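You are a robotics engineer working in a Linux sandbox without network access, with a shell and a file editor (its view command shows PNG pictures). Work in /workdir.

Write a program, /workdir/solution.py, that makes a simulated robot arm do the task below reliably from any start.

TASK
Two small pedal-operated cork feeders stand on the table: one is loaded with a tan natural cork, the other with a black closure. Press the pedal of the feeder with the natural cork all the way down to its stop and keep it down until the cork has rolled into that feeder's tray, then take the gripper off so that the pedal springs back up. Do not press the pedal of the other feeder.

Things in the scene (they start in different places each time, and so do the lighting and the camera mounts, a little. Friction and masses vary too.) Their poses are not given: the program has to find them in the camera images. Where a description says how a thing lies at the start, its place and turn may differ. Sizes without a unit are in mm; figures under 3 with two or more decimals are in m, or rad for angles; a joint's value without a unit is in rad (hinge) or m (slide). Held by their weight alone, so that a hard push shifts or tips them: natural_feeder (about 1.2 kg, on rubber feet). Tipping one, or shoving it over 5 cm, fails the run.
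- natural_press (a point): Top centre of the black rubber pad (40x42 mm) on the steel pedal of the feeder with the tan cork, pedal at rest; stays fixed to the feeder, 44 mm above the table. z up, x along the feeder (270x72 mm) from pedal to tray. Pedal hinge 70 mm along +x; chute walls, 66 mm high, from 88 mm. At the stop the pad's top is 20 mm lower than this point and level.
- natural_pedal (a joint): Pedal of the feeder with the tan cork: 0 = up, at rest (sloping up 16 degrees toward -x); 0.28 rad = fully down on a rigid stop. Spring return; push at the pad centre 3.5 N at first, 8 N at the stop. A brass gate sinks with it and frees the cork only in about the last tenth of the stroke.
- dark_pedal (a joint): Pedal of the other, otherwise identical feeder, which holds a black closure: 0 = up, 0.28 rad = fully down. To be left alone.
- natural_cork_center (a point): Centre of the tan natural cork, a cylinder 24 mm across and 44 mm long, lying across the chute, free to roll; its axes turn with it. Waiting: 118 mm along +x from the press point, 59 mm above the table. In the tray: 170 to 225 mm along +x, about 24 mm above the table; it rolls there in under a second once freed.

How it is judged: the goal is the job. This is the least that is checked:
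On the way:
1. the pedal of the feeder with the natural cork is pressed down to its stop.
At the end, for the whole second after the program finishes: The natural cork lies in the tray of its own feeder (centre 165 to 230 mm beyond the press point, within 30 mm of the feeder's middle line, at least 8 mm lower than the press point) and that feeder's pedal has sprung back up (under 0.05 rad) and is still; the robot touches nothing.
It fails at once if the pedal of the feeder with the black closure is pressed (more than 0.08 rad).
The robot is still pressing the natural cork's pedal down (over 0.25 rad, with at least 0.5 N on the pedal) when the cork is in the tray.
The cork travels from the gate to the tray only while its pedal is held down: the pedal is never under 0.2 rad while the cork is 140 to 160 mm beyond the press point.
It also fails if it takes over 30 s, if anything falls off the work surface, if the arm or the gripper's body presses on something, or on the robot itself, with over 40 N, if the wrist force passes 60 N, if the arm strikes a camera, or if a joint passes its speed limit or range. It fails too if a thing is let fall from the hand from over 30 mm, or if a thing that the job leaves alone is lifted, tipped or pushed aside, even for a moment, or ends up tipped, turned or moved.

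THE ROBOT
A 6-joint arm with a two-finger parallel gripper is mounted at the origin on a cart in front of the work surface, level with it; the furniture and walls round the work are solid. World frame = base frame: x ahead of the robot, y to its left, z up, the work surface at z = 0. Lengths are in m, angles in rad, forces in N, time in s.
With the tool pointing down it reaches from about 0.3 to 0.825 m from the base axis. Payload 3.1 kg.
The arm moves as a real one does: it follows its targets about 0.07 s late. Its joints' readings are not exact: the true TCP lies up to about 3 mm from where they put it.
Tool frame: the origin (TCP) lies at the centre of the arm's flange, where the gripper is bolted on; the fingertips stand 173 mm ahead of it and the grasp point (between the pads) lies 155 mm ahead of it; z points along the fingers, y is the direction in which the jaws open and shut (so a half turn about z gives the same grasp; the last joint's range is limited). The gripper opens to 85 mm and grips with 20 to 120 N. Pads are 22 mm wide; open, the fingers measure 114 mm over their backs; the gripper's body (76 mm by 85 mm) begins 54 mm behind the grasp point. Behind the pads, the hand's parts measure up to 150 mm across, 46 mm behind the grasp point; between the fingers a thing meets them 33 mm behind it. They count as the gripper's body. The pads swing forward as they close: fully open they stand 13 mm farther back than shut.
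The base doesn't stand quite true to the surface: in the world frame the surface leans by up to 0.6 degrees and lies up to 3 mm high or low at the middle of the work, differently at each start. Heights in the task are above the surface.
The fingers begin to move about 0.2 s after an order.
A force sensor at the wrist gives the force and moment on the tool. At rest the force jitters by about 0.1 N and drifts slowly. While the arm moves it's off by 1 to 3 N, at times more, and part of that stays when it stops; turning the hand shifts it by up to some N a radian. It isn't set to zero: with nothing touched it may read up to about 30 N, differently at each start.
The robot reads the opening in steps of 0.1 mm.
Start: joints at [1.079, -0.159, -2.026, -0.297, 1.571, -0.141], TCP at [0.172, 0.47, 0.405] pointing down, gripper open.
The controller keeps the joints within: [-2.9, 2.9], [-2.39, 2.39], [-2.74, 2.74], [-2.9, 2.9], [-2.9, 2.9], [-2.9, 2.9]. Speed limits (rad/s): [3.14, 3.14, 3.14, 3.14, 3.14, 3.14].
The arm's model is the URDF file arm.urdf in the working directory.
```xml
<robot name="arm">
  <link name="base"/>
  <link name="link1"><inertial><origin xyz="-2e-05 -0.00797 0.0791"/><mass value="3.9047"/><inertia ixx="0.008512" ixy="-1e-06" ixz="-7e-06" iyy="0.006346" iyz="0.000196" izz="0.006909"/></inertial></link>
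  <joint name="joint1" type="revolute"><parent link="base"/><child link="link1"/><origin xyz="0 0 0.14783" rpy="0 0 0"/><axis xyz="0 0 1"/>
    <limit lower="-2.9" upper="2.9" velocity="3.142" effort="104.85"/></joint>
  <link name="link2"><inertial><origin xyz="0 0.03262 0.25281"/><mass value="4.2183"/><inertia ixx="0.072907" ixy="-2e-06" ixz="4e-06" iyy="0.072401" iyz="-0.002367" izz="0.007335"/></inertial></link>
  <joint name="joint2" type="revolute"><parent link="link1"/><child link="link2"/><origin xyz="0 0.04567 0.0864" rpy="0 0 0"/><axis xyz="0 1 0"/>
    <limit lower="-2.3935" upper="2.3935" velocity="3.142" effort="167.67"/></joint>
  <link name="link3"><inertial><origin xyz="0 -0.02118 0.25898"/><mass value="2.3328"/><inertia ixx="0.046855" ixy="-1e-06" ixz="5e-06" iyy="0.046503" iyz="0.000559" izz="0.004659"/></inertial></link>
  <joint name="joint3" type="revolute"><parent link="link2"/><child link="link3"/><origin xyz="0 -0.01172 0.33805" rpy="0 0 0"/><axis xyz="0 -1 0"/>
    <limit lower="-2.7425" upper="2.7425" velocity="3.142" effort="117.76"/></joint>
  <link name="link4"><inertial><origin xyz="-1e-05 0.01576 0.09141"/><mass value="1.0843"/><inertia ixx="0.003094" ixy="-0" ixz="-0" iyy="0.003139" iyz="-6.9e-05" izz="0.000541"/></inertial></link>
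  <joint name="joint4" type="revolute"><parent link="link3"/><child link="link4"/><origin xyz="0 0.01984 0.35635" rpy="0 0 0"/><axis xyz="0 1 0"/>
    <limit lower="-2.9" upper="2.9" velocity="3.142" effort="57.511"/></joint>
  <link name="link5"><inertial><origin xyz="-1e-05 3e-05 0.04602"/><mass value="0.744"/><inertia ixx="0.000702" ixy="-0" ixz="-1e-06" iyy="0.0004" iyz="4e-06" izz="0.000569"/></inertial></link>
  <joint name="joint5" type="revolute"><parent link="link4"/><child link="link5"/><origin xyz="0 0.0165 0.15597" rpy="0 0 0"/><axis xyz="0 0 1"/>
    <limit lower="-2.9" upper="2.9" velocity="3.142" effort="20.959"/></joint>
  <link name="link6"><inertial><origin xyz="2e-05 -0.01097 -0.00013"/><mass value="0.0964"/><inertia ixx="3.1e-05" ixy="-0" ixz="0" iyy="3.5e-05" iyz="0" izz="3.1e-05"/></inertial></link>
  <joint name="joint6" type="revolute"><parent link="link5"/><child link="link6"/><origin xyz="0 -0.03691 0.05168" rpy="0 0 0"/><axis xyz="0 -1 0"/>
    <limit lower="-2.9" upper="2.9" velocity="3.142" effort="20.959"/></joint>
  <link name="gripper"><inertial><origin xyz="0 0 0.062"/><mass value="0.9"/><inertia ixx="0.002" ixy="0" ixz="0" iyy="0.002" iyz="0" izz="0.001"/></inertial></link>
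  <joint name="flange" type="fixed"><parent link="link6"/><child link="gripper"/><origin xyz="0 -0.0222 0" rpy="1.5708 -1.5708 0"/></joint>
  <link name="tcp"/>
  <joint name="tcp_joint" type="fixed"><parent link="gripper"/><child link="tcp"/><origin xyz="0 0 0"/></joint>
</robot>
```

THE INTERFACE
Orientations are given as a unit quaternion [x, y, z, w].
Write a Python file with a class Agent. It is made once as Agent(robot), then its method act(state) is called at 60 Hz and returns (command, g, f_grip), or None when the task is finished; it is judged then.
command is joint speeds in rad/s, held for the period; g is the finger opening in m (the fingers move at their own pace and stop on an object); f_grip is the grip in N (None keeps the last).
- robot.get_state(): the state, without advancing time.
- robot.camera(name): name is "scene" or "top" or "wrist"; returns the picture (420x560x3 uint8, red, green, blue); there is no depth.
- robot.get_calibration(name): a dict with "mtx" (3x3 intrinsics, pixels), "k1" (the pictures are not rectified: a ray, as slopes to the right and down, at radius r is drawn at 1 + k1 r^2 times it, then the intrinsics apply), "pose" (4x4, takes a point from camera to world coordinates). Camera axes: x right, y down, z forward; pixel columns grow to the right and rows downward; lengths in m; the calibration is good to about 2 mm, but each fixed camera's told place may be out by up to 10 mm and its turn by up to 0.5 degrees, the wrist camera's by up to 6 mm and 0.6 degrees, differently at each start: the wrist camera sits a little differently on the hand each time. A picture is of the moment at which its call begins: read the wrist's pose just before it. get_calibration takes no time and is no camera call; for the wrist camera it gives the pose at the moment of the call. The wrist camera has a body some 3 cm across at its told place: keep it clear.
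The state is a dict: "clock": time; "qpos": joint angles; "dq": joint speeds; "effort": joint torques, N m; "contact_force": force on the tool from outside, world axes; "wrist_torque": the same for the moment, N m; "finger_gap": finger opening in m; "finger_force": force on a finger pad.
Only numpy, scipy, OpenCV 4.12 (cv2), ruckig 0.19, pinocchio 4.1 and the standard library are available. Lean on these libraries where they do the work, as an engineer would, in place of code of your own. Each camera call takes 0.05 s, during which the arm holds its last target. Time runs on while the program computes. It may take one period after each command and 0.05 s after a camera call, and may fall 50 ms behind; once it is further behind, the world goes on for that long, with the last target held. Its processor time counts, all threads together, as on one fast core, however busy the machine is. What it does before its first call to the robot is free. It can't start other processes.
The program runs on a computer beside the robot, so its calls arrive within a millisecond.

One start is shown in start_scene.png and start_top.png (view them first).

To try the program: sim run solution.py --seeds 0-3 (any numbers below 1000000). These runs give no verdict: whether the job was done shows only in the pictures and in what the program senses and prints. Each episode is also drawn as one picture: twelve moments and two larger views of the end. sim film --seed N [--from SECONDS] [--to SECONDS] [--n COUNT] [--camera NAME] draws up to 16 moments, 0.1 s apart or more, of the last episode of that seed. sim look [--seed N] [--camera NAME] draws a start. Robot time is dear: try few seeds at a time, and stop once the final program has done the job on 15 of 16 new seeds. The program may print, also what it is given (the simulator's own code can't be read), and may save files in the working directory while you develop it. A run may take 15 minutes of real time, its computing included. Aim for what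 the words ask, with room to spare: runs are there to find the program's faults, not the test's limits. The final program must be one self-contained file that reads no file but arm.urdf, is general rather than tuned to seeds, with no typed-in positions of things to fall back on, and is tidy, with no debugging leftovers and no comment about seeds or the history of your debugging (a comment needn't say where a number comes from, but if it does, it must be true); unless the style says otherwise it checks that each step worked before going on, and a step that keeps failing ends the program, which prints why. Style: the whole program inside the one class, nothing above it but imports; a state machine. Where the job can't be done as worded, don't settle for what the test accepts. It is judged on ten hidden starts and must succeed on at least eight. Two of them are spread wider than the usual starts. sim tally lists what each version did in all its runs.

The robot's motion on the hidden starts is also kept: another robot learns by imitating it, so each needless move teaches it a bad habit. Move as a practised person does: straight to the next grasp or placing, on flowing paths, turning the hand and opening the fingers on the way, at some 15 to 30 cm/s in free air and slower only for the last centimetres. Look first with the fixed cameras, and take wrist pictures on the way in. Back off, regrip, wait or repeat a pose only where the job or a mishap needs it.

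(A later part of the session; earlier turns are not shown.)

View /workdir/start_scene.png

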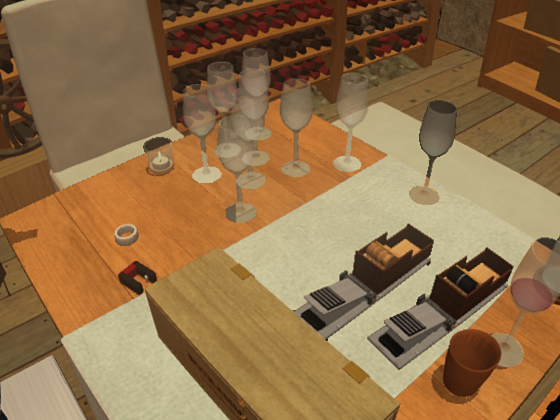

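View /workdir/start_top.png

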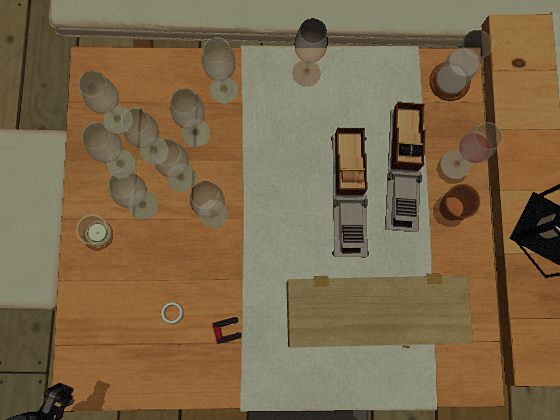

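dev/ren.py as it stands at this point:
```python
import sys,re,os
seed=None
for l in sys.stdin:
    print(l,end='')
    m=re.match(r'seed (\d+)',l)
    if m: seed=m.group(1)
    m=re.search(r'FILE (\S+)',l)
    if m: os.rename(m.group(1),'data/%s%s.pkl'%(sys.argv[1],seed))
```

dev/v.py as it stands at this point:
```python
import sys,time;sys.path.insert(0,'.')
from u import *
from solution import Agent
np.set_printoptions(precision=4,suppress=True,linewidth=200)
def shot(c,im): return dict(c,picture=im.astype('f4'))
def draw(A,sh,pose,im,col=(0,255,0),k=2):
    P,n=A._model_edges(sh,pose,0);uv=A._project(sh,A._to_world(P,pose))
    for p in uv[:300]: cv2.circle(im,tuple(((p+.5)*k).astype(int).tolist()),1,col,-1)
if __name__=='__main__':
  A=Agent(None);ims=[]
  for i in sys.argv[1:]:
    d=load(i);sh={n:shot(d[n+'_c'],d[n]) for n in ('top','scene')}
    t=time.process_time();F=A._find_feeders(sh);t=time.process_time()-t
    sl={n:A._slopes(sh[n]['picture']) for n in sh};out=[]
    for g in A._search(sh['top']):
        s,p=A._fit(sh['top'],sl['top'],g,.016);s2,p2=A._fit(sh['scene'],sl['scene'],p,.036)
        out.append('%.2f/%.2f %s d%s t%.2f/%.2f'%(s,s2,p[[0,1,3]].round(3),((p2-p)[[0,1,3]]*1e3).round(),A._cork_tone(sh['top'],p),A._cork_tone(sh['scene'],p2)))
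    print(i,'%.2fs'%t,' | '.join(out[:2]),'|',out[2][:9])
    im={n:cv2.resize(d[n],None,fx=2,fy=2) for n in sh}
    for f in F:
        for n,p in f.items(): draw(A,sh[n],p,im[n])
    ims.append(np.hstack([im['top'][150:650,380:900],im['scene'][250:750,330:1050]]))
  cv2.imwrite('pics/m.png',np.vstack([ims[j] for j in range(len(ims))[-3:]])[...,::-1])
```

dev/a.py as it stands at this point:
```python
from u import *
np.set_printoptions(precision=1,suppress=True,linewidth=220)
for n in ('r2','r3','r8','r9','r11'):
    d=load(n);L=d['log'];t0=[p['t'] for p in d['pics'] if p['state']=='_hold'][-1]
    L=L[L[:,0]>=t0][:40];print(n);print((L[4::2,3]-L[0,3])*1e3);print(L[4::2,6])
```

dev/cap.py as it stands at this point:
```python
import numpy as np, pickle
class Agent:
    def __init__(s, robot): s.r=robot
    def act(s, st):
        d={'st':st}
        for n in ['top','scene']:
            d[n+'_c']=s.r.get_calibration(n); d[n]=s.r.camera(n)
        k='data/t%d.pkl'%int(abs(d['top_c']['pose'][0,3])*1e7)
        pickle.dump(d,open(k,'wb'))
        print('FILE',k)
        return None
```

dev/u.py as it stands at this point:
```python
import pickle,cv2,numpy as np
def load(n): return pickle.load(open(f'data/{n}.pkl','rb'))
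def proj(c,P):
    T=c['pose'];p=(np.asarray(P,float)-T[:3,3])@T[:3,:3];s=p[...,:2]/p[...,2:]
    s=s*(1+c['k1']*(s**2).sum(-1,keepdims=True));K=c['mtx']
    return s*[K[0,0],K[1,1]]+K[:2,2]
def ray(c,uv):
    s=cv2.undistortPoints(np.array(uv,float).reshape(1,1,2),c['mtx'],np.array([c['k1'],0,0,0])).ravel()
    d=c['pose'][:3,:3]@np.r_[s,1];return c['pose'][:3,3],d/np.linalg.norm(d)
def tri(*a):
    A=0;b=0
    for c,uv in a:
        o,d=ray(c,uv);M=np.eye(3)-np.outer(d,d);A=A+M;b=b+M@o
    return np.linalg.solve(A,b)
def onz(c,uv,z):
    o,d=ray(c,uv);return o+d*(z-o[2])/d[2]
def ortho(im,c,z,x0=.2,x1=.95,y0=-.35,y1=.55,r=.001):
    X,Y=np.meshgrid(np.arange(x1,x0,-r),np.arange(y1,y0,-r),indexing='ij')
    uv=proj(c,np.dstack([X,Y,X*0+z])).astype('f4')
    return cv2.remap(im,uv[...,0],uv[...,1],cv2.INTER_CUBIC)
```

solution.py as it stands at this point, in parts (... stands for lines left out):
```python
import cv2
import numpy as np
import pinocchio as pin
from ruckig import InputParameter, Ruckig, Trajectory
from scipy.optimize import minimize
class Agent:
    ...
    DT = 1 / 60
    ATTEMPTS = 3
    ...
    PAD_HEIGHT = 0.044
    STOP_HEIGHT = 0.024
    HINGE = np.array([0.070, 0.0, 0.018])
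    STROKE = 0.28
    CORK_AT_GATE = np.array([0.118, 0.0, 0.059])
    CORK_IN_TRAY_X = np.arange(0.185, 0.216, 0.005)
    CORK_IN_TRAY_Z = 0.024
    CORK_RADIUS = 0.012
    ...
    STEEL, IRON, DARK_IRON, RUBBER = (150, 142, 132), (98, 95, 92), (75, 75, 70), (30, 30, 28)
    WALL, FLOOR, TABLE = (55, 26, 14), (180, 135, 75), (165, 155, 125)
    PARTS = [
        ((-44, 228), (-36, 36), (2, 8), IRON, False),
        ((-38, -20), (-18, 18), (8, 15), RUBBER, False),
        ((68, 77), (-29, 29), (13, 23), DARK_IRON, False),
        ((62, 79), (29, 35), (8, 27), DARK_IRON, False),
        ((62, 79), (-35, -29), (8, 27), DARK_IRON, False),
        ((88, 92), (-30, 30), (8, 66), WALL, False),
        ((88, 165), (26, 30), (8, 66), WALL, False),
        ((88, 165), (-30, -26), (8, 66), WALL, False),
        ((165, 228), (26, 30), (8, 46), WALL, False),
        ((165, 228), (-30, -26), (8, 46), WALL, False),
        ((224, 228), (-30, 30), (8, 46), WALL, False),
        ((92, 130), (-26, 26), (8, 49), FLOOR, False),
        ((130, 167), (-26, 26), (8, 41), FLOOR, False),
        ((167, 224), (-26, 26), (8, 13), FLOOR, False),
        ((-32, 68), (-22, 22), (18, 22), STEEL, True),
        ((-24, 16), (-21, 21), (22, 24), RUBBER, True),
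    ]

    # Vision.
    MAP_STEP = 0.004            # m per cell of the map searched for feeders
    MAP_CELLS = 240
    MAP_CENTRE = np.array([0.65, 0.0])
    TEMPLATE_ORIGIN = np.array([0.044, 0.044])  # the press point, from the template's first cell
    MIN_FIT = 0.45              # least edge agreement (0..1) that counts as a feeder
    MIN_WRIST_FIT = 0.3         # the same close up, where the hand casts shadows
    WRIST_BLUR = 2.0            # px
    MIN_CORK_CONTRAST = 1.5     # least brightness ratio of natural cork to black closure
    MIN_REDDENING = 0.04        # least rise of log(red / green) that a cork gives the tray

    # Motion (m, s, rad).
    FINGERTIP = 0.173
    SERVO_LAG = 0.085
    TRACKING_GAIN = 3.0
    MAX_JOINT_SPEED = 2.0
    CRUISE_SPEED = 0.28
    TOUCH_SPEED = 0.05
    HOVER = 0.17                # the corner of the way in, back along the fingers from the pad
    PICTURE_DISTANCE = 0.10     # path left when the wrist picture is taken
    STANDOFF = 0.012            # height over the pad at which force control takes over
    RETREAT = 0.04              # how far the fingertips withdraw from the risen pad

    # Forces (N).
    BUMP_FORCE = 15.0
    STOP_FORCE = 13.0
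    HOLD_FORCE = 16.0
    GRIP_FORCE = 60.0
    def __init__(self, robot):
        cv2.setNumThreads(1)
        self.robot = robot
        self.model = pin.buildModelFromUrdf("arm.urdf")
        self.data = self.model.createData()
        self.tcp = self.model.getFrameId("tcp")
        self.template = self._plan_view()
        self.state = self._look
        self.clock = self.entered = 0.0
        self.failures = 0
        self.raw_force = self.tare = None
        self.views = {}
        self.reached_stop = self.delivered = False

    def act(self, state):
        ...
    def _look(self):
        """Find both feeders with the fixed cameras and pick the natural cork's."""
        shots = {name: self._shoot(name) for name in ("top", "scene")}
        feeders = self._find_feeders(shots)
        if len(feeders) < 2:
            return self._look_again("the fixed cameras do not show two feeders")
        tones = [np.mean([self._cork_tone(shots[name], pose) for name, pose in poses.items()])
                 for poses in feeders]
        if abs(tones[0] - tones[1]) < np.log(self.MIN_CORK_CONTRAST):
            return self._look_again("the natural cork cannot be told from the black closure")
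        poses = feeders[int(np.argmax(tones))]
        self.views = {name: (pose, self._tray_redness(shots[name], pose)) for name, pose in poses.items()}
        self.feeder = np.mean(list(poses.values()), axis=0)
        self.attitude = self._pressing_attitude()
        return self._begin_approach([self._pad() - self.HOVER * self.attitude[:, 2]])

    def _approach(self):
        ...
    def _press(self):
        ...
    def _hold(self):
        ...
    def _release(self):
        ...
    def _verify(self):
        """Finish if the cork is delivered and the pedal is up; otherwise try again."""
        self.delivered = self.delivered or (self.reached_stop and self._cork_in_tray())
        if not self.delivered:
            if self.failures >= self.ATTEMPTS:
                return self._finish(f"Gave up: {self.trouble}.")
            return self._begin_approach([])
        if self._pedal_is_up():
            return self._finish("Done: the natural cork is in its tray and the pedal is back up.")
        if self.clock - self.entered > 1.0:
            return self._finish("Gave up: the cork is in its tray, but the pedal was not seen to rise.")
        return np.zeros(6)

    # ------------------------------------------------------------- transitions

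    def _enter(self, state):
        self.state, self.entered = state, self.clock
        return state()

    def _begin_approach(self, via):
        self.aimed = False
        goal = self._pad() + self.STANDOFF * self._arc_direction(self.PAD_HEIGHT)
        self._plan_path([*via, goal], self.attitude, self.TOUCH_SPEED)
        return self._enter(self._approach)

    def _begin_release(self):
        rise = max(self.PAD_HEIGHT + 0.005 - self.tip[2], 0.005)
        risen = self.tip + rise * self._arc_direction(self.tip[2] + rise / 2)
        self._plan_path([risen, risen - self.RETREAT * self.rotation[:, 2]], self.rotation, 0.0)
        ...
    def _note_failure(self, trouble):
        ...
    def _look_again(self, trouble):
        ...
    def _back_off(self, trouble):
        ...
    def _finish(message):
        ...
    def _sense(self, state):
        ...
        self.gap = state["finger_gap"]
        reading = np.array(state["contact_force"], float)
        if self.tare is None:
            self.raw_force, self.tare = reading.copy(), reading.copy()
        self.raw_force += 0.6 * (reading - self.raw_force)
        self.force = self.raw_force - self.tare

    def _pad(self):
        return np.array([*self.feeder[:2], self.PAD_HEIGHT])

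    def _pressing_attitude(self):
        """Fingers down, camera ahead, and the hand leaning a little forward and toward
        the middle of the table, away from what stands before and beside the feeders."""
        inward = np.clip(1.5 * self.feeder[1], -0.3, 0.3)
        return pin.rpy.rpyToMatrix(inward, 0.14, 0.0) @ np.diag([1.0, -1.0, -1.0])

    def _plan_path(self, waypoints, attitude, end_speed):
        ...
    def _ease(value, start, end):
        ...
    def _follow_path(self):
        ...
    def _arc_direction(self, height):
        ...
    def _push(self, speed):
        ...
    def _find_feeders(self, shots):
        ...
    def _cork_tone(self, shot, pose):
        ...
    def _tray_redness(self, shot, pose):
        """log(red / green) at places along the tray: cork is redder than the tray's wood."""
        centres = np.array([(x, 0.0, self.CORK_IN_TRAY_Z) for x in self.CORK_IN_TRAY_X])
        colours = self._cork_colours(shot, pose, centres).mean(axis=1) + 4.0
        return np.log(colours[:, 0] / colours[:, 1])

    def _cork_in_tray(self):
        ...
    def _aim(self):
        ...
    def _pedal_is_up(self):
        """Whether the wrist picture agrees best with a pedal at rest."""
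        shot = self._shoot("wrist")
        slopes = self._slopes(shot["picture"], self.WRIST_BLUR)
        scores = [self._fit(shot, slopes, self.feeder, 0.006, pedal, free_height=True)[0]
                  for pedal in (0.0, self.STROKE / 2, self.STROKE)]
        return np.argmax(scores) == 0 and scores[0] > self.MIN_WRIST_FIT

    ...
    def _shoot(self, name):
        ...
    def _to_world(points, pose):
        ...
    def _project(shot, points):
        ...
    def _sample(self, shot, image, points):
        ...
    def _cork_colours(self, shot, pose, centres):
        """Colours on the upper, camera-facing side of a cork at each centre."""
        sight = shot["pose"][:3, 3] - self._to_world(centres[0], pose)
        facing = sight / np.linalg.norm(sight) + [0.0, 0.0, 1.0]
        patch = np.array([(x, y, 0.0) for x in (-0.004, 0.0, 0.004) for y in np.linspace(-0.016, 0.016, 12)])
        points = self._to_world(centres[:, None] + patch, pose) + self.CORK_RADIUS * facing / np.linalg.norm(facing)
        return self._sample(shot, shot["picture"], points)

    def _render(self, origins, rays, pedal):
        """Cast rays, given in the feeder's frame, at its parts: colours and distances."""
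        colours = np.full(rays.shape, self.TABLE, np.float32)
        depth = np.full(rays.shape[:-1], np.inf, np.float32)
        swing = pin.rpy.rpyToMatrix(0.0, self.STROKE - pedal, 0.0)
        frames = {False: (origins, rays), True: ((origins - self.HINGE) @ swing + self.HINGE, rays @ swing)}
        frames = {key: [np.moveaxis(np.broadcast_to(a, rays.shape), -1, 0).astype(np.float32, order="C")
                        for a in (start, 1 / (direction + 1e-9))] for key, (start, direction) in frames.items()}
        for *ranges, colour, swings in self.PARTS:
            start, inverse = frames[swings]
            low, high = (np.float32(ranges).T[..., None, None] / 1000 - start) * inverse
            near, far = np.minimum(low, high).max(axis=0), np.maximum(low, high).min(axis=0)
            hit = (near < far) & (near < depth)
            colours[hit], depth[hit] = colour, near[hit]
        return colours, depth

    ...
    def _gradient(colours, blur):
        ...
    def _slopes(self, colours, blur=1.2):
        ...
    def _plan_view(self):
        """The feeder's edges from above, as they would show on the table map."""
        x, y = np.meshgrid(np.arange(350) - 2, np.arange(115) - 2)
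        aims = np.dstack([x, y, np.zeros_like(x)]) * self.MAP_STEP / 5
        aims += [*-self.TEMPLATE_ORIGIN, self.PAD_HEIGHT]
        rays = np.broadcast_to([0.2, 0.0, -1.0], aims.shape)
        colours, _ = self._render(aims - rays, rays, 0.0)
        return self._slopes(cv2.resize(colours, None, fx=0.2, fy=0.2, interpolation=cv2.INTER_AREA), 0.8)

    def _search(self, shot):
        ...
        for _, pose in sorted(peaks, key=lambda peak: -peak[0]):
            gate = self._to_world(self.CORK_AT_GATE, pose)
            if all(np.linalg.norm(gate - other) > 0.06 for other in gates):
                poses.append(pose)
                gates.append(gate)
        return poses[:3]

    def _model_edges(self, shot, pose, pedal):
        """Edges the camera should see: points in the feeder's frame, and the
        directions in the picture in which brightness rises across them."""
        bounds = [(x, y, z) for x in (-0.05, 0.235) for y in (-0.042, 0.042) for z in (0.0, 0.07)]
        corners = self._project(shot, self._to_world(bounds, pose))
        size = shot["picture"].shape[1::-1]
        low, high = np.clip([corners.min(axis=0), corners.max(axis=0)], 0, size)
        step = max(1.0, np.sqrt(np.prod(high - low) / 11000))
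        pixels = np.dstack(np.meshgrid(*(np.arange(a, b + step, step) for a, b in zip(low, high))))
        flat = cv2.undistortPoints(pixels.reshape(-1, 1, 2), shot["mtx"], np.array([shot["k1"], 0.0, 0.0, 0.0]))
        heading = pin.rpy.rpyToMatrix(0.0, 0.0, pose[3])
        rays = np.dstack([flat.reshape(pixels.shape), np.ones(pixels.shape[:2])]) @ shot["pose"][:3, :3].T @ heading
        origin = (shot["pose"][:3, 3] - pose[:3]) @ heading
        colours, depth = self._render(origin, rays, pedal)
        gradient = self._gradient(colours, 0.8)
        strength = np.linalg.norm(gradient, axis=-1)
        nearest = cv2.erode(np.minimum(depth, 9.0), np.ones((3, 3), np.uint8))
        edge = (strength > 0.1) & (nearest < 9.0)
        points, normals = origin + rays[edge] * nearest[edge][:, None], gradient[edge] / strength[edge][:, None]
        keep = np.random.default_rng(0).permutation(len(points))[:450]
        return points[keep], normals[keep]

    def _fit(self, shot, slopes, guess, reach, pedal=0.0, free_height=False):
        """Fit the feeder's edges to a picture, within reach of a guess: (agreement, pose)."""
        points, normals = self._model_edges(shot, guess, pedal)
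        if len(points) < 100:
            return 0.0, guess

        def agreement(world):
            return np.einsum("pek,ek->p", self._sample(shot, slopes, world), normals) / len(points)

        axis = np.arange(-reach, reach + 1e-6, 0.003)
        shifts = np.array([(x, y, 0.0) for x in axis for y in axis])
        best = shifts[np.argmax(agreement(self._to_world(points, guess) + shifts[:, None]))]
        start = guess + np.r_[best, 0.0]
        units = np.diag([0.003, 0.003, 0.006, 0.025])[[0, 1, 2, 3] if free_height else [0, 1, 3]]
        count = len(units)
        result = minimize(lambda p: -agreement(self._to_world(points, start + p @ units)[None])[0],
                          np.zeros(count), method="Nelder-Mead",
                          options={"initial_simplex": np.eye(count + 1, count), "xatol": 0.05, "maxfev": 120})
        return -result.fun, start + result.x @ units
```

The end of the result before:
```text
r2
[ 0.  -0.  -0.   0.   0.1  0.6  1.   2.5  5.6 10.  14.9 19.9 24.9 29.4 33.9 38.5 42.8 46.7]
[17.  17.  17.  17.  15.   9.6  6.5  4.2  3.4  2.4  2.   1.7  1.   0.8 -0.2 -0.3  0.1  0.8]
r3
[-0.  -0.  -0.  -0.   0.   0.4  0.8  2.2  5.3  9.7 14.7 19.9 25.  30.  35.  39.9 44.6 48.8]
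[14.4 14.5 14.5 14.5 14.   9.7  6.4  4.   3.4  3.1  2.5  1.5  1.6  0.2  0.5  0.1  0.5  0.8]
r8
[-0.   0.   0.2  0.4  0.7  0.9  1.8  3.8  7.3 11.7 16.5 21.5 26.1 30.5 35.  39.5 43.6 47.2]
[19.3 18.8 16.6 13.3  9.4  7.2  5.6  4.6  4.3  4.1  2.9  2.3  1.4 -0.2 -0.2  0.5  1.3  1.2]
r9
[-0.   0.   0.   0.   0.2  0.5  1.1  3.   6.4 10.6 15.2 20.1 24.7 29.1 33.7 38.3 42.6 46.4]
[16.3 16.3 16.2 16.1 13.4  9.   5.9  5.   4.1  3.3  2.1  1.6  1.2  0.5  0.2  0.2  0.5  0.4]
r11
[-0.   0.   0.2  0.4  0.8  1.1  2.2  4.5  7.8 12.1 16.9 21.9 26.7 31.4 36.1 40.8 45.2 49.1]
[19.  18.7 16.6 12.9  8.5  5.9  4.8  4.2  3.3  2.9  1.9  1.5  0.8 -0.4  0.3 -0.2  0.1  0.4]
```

```bash
cd /workdir; python - <<'E'
s=open('solution.py').read()
def rep(a,b):
    global s
    assert s.count(a)==1,a
    s=s.replace(a,b)
rep('''        """Whether the wrist picture agrees best with a pedal at rest."""''','''        """Whether the wrist picture shows the pedal at rest rather than on its stop."""''')
rep('''        scores = [self._fit(shot, slopes, self.feeder, 0.006, pedal, free_height=True)[0]
                  for pedal in (0.0, self.STROKE / 2, self.STROKE)]
        return np.argmax(scores) == 0 and scores[0] > self.MIN_WRIST_FIT
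''','''        up, down = (self._fit(shot, slopes, self.feeder, 0.006, pedal, free_height=True)[0]
                    for pedal in (0.0, self.STROKE))
        return up > max(down, self.MIN_WRIST_FIT)
''')
rep('RETREAT = 0.04 ','RETREAT = 0.05 ')
rep('MIN_REDDENING = 0.04 ','MIN_REDDENING = 0.03 ')
rep('np.array([0.65, 0.0])','np.array([0.62, 0.0])')
rep('self._begin_approach([self._pad() - self.HOVER * self.attitude[:, 2]])','self._begin_approach()')
rep('self._begin_approach([])','self._begin_approach()')
rep('''    def _begin_approach(self, via):
        self.aimed = False
        goal = self._pad() + self.STANDOFF * self._arc_direction(self.PAD_HEIGHT)
        self._plan_path([*via, goal], self.attitude, self.TOUCH_SPEED)
''','''    def _begin_approach(self):
        """Come in along the fingers' axis, or go straight down if already over the pad."""
        pad, axis = np.array([*self.feeder[:2], self.PAD_HEIGHT]), self.attitude[:, 2]
        waypoints = [pad + self.STANDOFF * self._arc_direction(self.PAD_HEIGHT)]
        if np.linalg.norm(np.cross(self.tip - pad, axis)) > 0.07:
            waypoints.insert(0, pad - self.HOVER * axis)
        self._plan_path(waypoints, self.attitude, self.TOUCH_SPEED)
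        self.aimed = False
''')
rep('''    def _pad(self):
        return np.array([*self.feeder[:2], self.PAD_HEIGHT])

''','')
rep('''        self.failures = 0
''','''        self.failures, self.trouble = 0, ""
''')
rep('''        self.views = {}
''','''        self.views = {}         # fixed camera: (the feeder's pose by it, the empty tray's redness)
''')
rep('''        x, y = np.meshgrid(np.arange(350) - 2, np.arange(115) - 2)
''','''        x, y = np.meshgrid(np.arange(350) - 2, np.arange(115) - 2)  # five rays a cell each way
''')
open('solution.py','w').write(s)
E
cat > dev/k.py <<'E'
import sys;sys.path.insert(0,'.')
import numpy as np, pinocchio as pin
from solution import Agent
np.set_printoptions(precision=2,suppress=True,linewidth=200)
for x in (.38,.48,.6,.72):
  for y in (-.25,-.1,.05,.2,.33):
    A=Agent(None);A._aim=lambda:True
    q=np.array([1.079,-.159,-2.026,-.297,1.571,-.141]);tg=q.copy()
    st=lambda t:dict(clock=t,qpos=q,finger_gap=0,contact_force=np.zeros(3))
    A._sense(st(0));A.feeder=np.array([x,y,0,0]);A.attitude=A._pressing_attitude();A._begin_approach()
    Q=[];V=[];low=9;t=0
    while A.tip[2]>.026:
        t+=1/60;v=A.act(st(t))[0];tg=tg+v/60;q=q+(tg-q)*.2;Q.append(q);V.append(v)
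        if A.tip[0]<.45 and A.tip[1]<.11: low=min(low,A.tip[2])
    print(x,y,'t%.1f'%t,'qmax',np.abs(Q).max(0),'vmax %.2f'%np.abs(V).max(),'j4z %.3f'%A.data.oMi[4].translation[2],'over box %.3f'%low,((A.tip-[x,y,0])*1e3).round(1))
E
python dev/k.py
(cat solution.py; echo NEG=False; cat dev/wrap.py; cat <<'E'
    def _aim(s):
        r=super()._aim()
        if s.failures==0:
            d=s._to_world([0,.05,0],[0,0,0,s.feeder[3]]); s.trim=s.trim+d
        return r
E
) > dev/fault.py; sim run dev/fault.py --seeds 0 | python dev/ren.py f
```

```text
0.38 -0.25 t4.3 qmax [1.08 0.77 2.47 1.22 1.57 0.61] vmax 1.08 j4z 0.234 over box 0.026 [-7.8  1.2 25.6]
0.38 -0.1 t3.8 qmax [1.08 0.65 2.56 0.93 1.57 0.33] vmax 0.97 j4z 0.270 over box 0.025 [-8.5  0.8 25.5]
0.38 0.05 t3.4 qmax [1.08 0.56 2.56 0.79 1.64 0.21] vmax 0.88 j4z 0.285 over box 0.026 [-8.5  0.1 25.6]
0.38 0.2 t3.0 qmax [1.08 0.46 2.52 0.95 1.89 0.19] vmax 0.98 j4z 0.264 over box 9.000 [-8.4 -0.5 25.3]
0.38 0.33 t2.7 qmax [1.08 0.29 2.35 1.08 1.9  0.45] vmax 1.03 j4z 0.245 over box 9.000 [-7.7 -1.1 25.8]
0.48 -0.25 t4.4 qmax [1.08 0.59 2.31 1.04 1.57 0.5 ] vmax 0.81 j4z 0.241 over box 0.205 [-7.1  0.7 25.5]
0.48 -0.1 t4.0 qmax [1.08 0.49 2.25 0.85 1.57 0.27] vmax 0.80 j4z 0.273 over box 0.209 [-7.5  0.4 25.9]
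0.48 0.05 t3.6 qmax [1.08 0.4  2.25 0.76 1.64 0.24] vmax 0.77 j4z 0.285 over box 0.207 [-7.4  0.  26. ]
0.48 0.2 t3.3 qmax [1.08 0.31 2.22 0.85 1.89 0.22] vmax 0.81 j4z 0.267 over box 9.000 [-7.3 -0.4 25.8]
0.48 0.33 t3.0 qmax [1.08 0.45 2.07 0.92 1.9  0.37] vmax 0.79 j4z 0.250 over box 9.000 [-7.  -0.8 25.5]
0.6 -0.25 t4.6 qmax [1.08 0.62 2.23 0.82 1.57 0.41] vmax 0.62 j4z 0.247 over box 0.214 [-6.7  0.4 25.4]
0.6 -0.1 t4.2 qmax [1.08 0.52 2.17 0.69 1.57 0.31] vmax 0.62 j4z 0.275 over box 9.000 [-6.8  0.2 25.7]
0.6 0.05 t3.9 qmax [1.08 0.5  2.13 0.62 1.64 0.28] vmax 0.65 j4z 0.285 over box 9.000 [-6.8 -0.  25.7]
0.6 0.2 t3.6 qmax [1.08 0.55 2.09 0.69 1.88 0.26] vmax 0.68 j4z 0.268 over box 9.000 [-6.7 -0.3 25.5]
0.6 0.33 t3.4 qmax [1.08 0.66 2.03 0.72 1.9  0.31] vmax 0.68 j4z 0.254 over box 9.000 [-6.5 -0.5 25.3]
0.72 -0.25 t4.8 qmax [1.08 0.88 2.17 0.56 1.57 0.41] vmax 0.76 j4z 0.252 over box 9.000 [-6.5  0.3 25.4]
0.72 -0.1 t4.5 qmax [1.08 0.79 2.12 0.47 1.57 0.35] vmax 0.76 j4z 0.276 over box 9.000 [-6.6  0.1 25.5]
0.72 0.05 t4.2 qmax [1.08 0.78 2.09 0.42 1.64 0.32] vmax 0.77 j4z 0.284 over box 9.000 [-6.6 -0.1 25.5]
0.72 0.2 t4.0 qmax [1.08 0.83 2.06 0.47 1.88 0.29] vmax 0.76 j4z 0.269 over box 9.000 [-6.5 -0.2 25.3]
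0.72 0.33 t3.8 qmax [1.08 0.93 2.03 0.47 1.9  0.26] vmax 0.80 j4z 0.257 over box 9.000 [-6.4 -0.4 25.2]
seed 0: ran (9.82 s, 0.21 s of it while the program computed)
  peaks (forces smoothed over 0.04 s; joint_speed as a share of its limit): {'wrist_N': 20.88, 'joint_speed': 0.23}
  printed:
    0.00 _approach [0.1693 0.4663 0.2265] [0. 0. 0.] [ 0.5434  0.1436  0.     -0.3629]
       fit 0.0 0.59 [-6.5 -6.4  2.6 19.9]
    3.21 _press [0.5556 0.1834 0.0596] [-0.2 -0.5 -0.1] [ 0.5368  0.1371  0.0026 -0.343 ]
    Attempt 1 failed: the pedal's stop was not felt.
    4.14 _release [0.5444 0.19   0.0113] [-0.  -0.6  0.1] [ 0.5368  0.1371  0.0026 -0.343 ]
    5.24 _verify [0.5587 0.1751 0.0988] [-0.2 -0.4  0.1] [ 0.5368  0.1371  0.0026 -0.343 ]
    5.24 _approach [0.5587 0.1751 0.0988] [-0.2 -0.4  0.1] [ 0.5368  0.1371  0.0026 -0.343 ]
       fit 0.0 0.48 [ -0.5   1.1  -3.7 -19.3]
    6.03 _press [0.5401 0.1392 0.0579] [-0.2  0.3 -0.1] [ 0.5363  0.1383 -0.0011 -0.3622]
    6.79 _hold [0.5324 0.1387 0.0268] [-3.6 -1.5 13.1] [ 0.5363  0.1383 -0.0011 -0.3622]
       tray 7.14 top [-0.01 -0.01 -0.    0.02  0.04  0.04  0.04]
       tray 7.39 top [-0.01 -0.01  0.    0.02  0.05  0.04  0.04]
    7.39 _release [0.5328 0.1388 0.0265] [-2.  -0.9 17.8] [ 0.5363  0.1383 -0.0011 -0.3622]
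    8.47 _verify [0.5456 0.1262 0.0997] [-0.3  0.1 -0.2] [ 0.5363  0.1383 -0.0011 -0.3622]
       fit 0.0 0.49 [ 0.8 -0.8  2.2 10.7]
       fit 0.28 0.46 [ 0.9 -1.6  4.3 17. ]
    Done: the natural cork is in its tray and the pedal is back up.
    FILE data/t3393170.pkl
seed 0 drawn, picture: /workdir/pics/film_19_0.png
1 run
```

```bash
cd /workdir; cat > dev/a.py <<'E'
from v import *
np.set_printoptions(precision=2)
A=Agent(None);ims=[]
C=np.array([(x,0,.024) for x in A.CORK_IN_TRAY_X])
for n in ('r2','r3','r8','r9','r11','f0'):
    d=load(n);pose=d['views']['top'][0];P=[p for p in d['pics'] if p['cam']=='top'];row=[]
    def f(p):
        s=shot(p['c'],p['im']);c=A._cork_colours(s,pose,C)+4;return c
    c0=f(P[0])
    for p in P[1:3] if n!='f0' else P[1:2]:
        c=f(p);dl=np.log(c.mean(1)/c0.mean(1))
        tex=np.abs(np.log(c.sum(-1)/c0.sum(-1))).mean(1)
        print(n,p['state'],'rg',(dl[:,0]-dl[:,1]).max().round(3),'rb',(dl[:,0]-dl[:,2]).min().round(2),(dl[:,0]-dl[:,2]).max().round(2),'G',dl[:,1],'abs',tex.max().round(2))
    uv=A._project(P[0]['c'],A._to_world([.19,0,.03],pose)).astype(int)
    ims.append(np.vstack([cv2.resize(p['im'][uv[1]-28:uv[1]+28,uv[0]-28:uv[0]+28],None,fx=5,fy=5,interpolation=cv2.INTER_CUBIC) for p in (P[0],P[-1])]))
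cv2.imwrite('pics/m.png',np.clip(np.hstack(ims)[...,::-1]*1.5,0,255))
base=list(A.PARTS);stripes=[((x,x+3),(-19,19),(24,24.2),(125,120,112),True) for x in range(-22,14,8)]
for n in ('r2','r3','r8','r9','r11','f0'):
    d=load(n);p=[p for p in d['pics'] if p['cam']=='wrist'][-1];s=shot(p['c'],p['im']);o=[]
    for parts in (base,base+stripes):
      for blur in (2.,1.2):
        A.PARTS=parts;sl=A._slopes(s['picture'],blur)
        o.append([A._fit(s,sl,d['feeder'],.006,a,True)[0] for a in (0,.28)])
    print(n,*np.array(o))
E
OMP_NUM_THREADS=1 python dev/a.py
```

View /workdir/pics/m.png

```text
r2 _press rg -0.001 rb -0.02 -0.01 G [0.06 0.07 0.07 0.06 0.06 0.06 0.06] abs 0.07
r2 _hold rg 0.141 rb -0.02 0.16 G [ 0.06  0.07 -0.08 -0.29 -0.36 -0.15 -0.12] abs 0.37
r3 _press rg -0.006 rb -0.02 -0.01 G [0.05 0.06 0.06 0.06 0.05 0.06 0.06] abs 0.06
r3 _hold rg 0.119 rb -0.01 0.15 G [ 0.05  0.04 -0.25 -0.58 -0.55 -0.4  -0.27] abs 0.58
r8 _press rg -0.001 rb -0.01 -0.0 G [0.03 0.04 0.04 0.03 0.04 0.04 0.03] abs 0.04
r8 _hold rg 0.155 rb -0.01 0.18 G [ 0.03  0.03  0.02 -0.02 -0.05 -0.06 -0.16] abs 0.1
r9 _press rg 0.0 rb -0.01 -0.0 G [0.04 0.03 0.03 0.03 0.04 0.04 0.04] abs 0.05
r9 _hold rg 0.22 rb -0.01 0.27 G [ 0.04 -0.12 -0.45 -0.64 -0.46 -0.04  0.33] abs 0.57
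r11 _press rg -0.001 rb -0.01 -0.0 G [0.03 0.03 0.03 0.04 0.04 0.03 0.04] abs 0.04
r11 _hold rg 0.065 rb -0.01 0.11 G [ 0.03 -0.1  -0.31 -0.47 -0.4  -0.04  0.16] abs 0.46
f0 _hold rg 0.044 rb -0.01 0.09 G [ 0.06  0.07 -0.09 -0.31 -0.39 -0.2  -0.16] abs 0.4
r2 [0.46 0.4 ] [0.38 0.32] [0.57 0.4 ] [0.5  0.34]
r3 [0.51 0.47] [0.42 0.4 ] [0.62 0.48] [0.55 0.42]
r8 [0.49 0.38] [0.42 0.32] [0.57 0.3 ] [0.51 0.25]
r9 [0.45 0.4 ] [0.39 0.34] [0.51 0.38] [0.47 0.34]
r11 [0.45 0.36] [0.36 0.28] [0.52 0.37] [0.43 0.31]
f0 [0.49 0.46] [0.41 0.38] [0.5  0.42] [0.42 0.37]
[ WARN:0@0.871] global loadsave.cpp:1063 imwrite_ Unsupported depth image for selected encoder is fallbacked to CV_8U.
```

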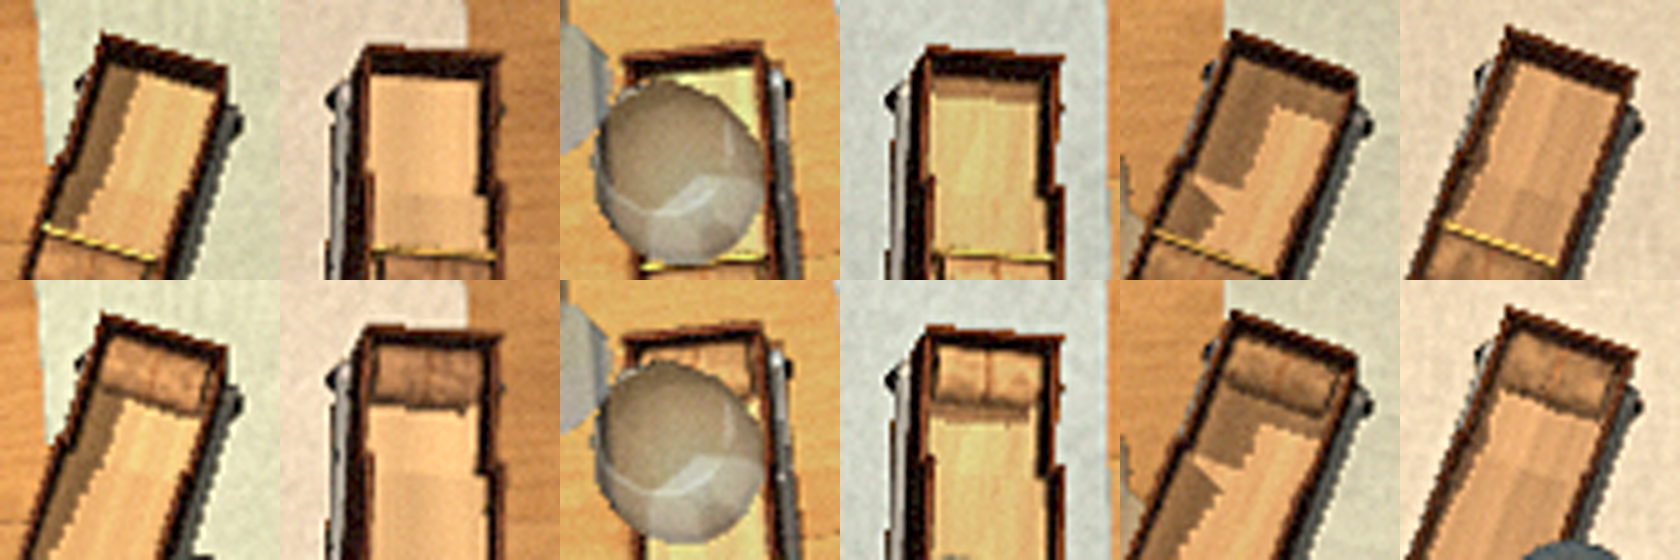

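```bash
cd /workdir; python - <<'E'
s=open('solution.py').read()
def rep(a,b,n=1):
    global s
    assert s.count(a)==n,a
    s=s.replace(a,b)
rep('''RUBBER, True),
    ]
''','''RUBBER, True),
    ]
    # The pad's ribs repeat, so they are drawn only once the feeder's pose is known.
    RIBS = [((x, x + 3), (-19, 19), (24, 24.2), (125, 120, 112), True) for x in range(-22, 14, 8)]
''')
rep('log(red / green)','log(red / blue)',2)
rep('colours[:, 0] / colours[:, 1]','colours[:, 0] / colours[:, 2]')
rep('MIN_REDDENING = 0.03 ','MIN_REDDENING = 0.04 ')
rep('0.006, pedal, free_height=True)','0.006, pedal, ribs=True, free_height=True)')
rep('def _render(self, origins, rays, pedal):','def _render(self, origins, rays, pedal=0.0, ribs=False):')
rep('in self.PARTS:','in self.PARTS + (self.RIBS if ribs else []):')
rep('self._render(aims - rays, rays, 0.0)','self._render(aims - rays, rays)')
rep('def _model_edges(self, shot, pose, pedal):','def _model_edges(self, shot, pose, pedal, ribs):')
rep('self._render(origin, rays, pedal)','self._render(origin, rays, pedal, ribs)')
rep('reach, pedal=0.0, free_height=False):','reach, pedal=0.0, ribs=False, free_height=False):')
rep('self._model_edges(shot, guess, pedal)','self._model_edges(shot, guess, pedal, ribs)')
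open('solution.py','w').write(s)
E
sim run solution.py --seeds 100-103
```

```text
seed 100: ran (7.44 s, 0.21 s of it while the program computed)
  peaks (forces smoothed over 0.04 s; joint_speed as a share of its limit): {'wrist_N': 19.82, 'joint_speed': 0.21}
  printed:
    Done: the natural cork is in its tray and the pedal is back up.
seed 101: ran (7.51 s, 0.21 s of it while the program computed)
  peaks (forces smoothed over 0.04 s; joint_speed as a share of its limit): {'wrist_N': 21.63, 'joint_speed': 0.22}
  printed:
    Done: the natural cork is in its tray and the pedal is back up.
seed 102: ran (9.12 s, 0.23 s of it while the program computed)
  peaks (forces smoothed over 0.04 s; joint_speed as a share of its limit): {'wrist_N': 17.18, 'joint_speed': 0.26}
  printed:
    Attempt 1 failed: the fingers were blocked above the pedal's stop.
    Attempt 2 failed: the fingers were blocked above the pedal's stop.
    Attempt 3 failed: the fingers were blocked above the pedal's stop.
    Gave up: the fingers were blocked above the pedal's stop.
seed 103: ran (7.61 s, 0.23 s of it while the program computed)
  peaks (forces smoothed over 0.04 s; joint_speed as a share of its limit): {'wrist_N': 21.91, 'joint_speed': 0.2}
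  printed:
    Done: the natural cork is in its tray and the pedal is back up.
seed 100 drawn, picture: /workdir/pics/film_23_100.png
seed 101 drawn, picture: /workdir/pics/film_23_101.png
seed 102 drawn, picture: /workdir/pics/film_23_102.png
seed 103 drawn, picture: /workdir/pics/film_23_103.png
4 run
```

View /workdir/pics/film_23_102.png

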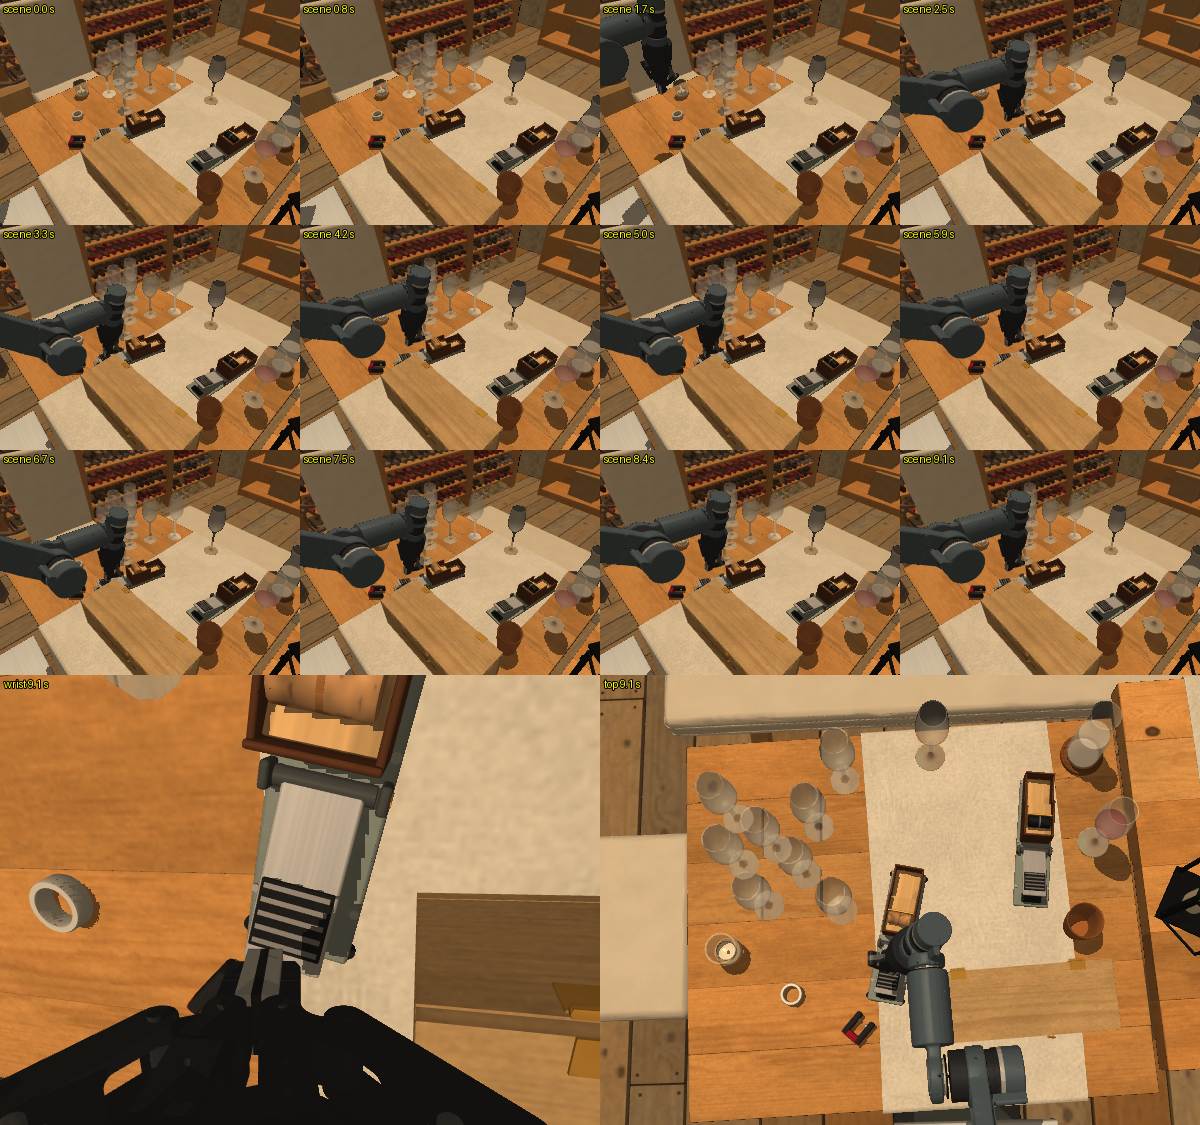

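```bash
cd /workdir; sim run dev/cap.py --seeds 102 | python dev/ren.py s | head -1; cat > dev/a.py <<'E'
from u import *
ims=[]
for n in (0,2,4,6,9,11,8,102):
    d=load(f's{n}');o=ortho(d['top'],d['top_c'],.11,.25,.65,-.3,.3,.00133)
    for x in (.43,.44): cv2.line(o,(0,int((.65-x)/.00133)),(500,int((.65-x)/.00133)),(0,0,255))
    cv2.line(o,(int((.3-.095)/.00133),0),(int((.3-.095)/.00133),400),(0,0,255));ims.append(o)
cv2.imwrite('pics/m.png',np.vstack([np.hstack(ims[:4]),np.hstack(ims[4:])])[...,::-1])
E
python dev/a.py
cat > dev/g.py <<'E'
import numpy as np, pinocchio as pin
def box(x,y,z,n=9): return np.array(np.meshgrid(*[np.linspace(*r,n) for r in (x,y,z)])).reshape(3,-1).T
# shut hand, mm from the fingertips: (camera side, jaw axis, up)
H=[box((-11,11),(-8,8),(0,40)),box((-38,38),(-43,43),(72,173)),box((65,95),(-2,28),(127,157))]
for u in np.linspace(0,1,9):
    w=32+31*u;H.append(box((-19,19),(-w,w),(45+37*u,50+42*u),3))
H=np.vstack(H)
def pts(x,y,h,yaw,fwd,side):
    R=pin.rpy.rpyToMatrix(0,0,h)@pin.rpy.rpyToMatrix(side,fwd,0)@pin.rpy.rpyToMatrix(0,0,yaw)
    return (H*[1,-1,1])@R.T+[x-6*np.cos(h),y-6*np.sin(h),26]
def dist(P,lo,hi):
    q=np.maximum(np.array(lo)-P,P-np.array(hi));return (np.linalg.norm(np.maximum(q,0),axis=1)+np.minimum(q.max(1),0)).min()
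B=((300,-260,0),(437,95,112));rng=np.random.default_rng(0);R=[]
while len(R)<1500:
    x,y,h=rng.uniform(400,540),rng.uniform(-200,260),rng.uniform(-.55,.4)
    F=box((-44,228),(-36,36),(5,5),15)@pin.rpy.rpyToMatrix(0,0,h).T+[x,y,0]
    if dist(F,*B)<8: continue
    s=np.sign(y)
    R.append([dist(pts(x,y,0,0,.14,np.clip(1.5e-3*y,-.3,.3)),*B),dist(pts(x,y,0,0,.14,0),*B),dist(pts(x,y,h,-s*np.pi/2,.3,0),*B),dist(pts(x,y,h,-s*np.pi/2,.24,0),*B)])
R=np.array(R);print('old, across upright, along .3, along .24');print(R.min(0),(R<5).mean(0))
for side in (0,.3): print('own chute',dist(pts(0,0,0,-np.pi/2,.3,side),(88,-30,0),(165,30,71)))
E
python dev/g.py
```

View /workdir/pics/m.png

```text
seed 102: ran (1.4 s)
old, across upright, along .3, along .24
[-22.07104748  -9.38203729   3.01157586   4.15002442] [0.08866667 0.03533333 0.002      0.002     ]
own chute 17.5633538633125
own chute 15.479661751692468
```

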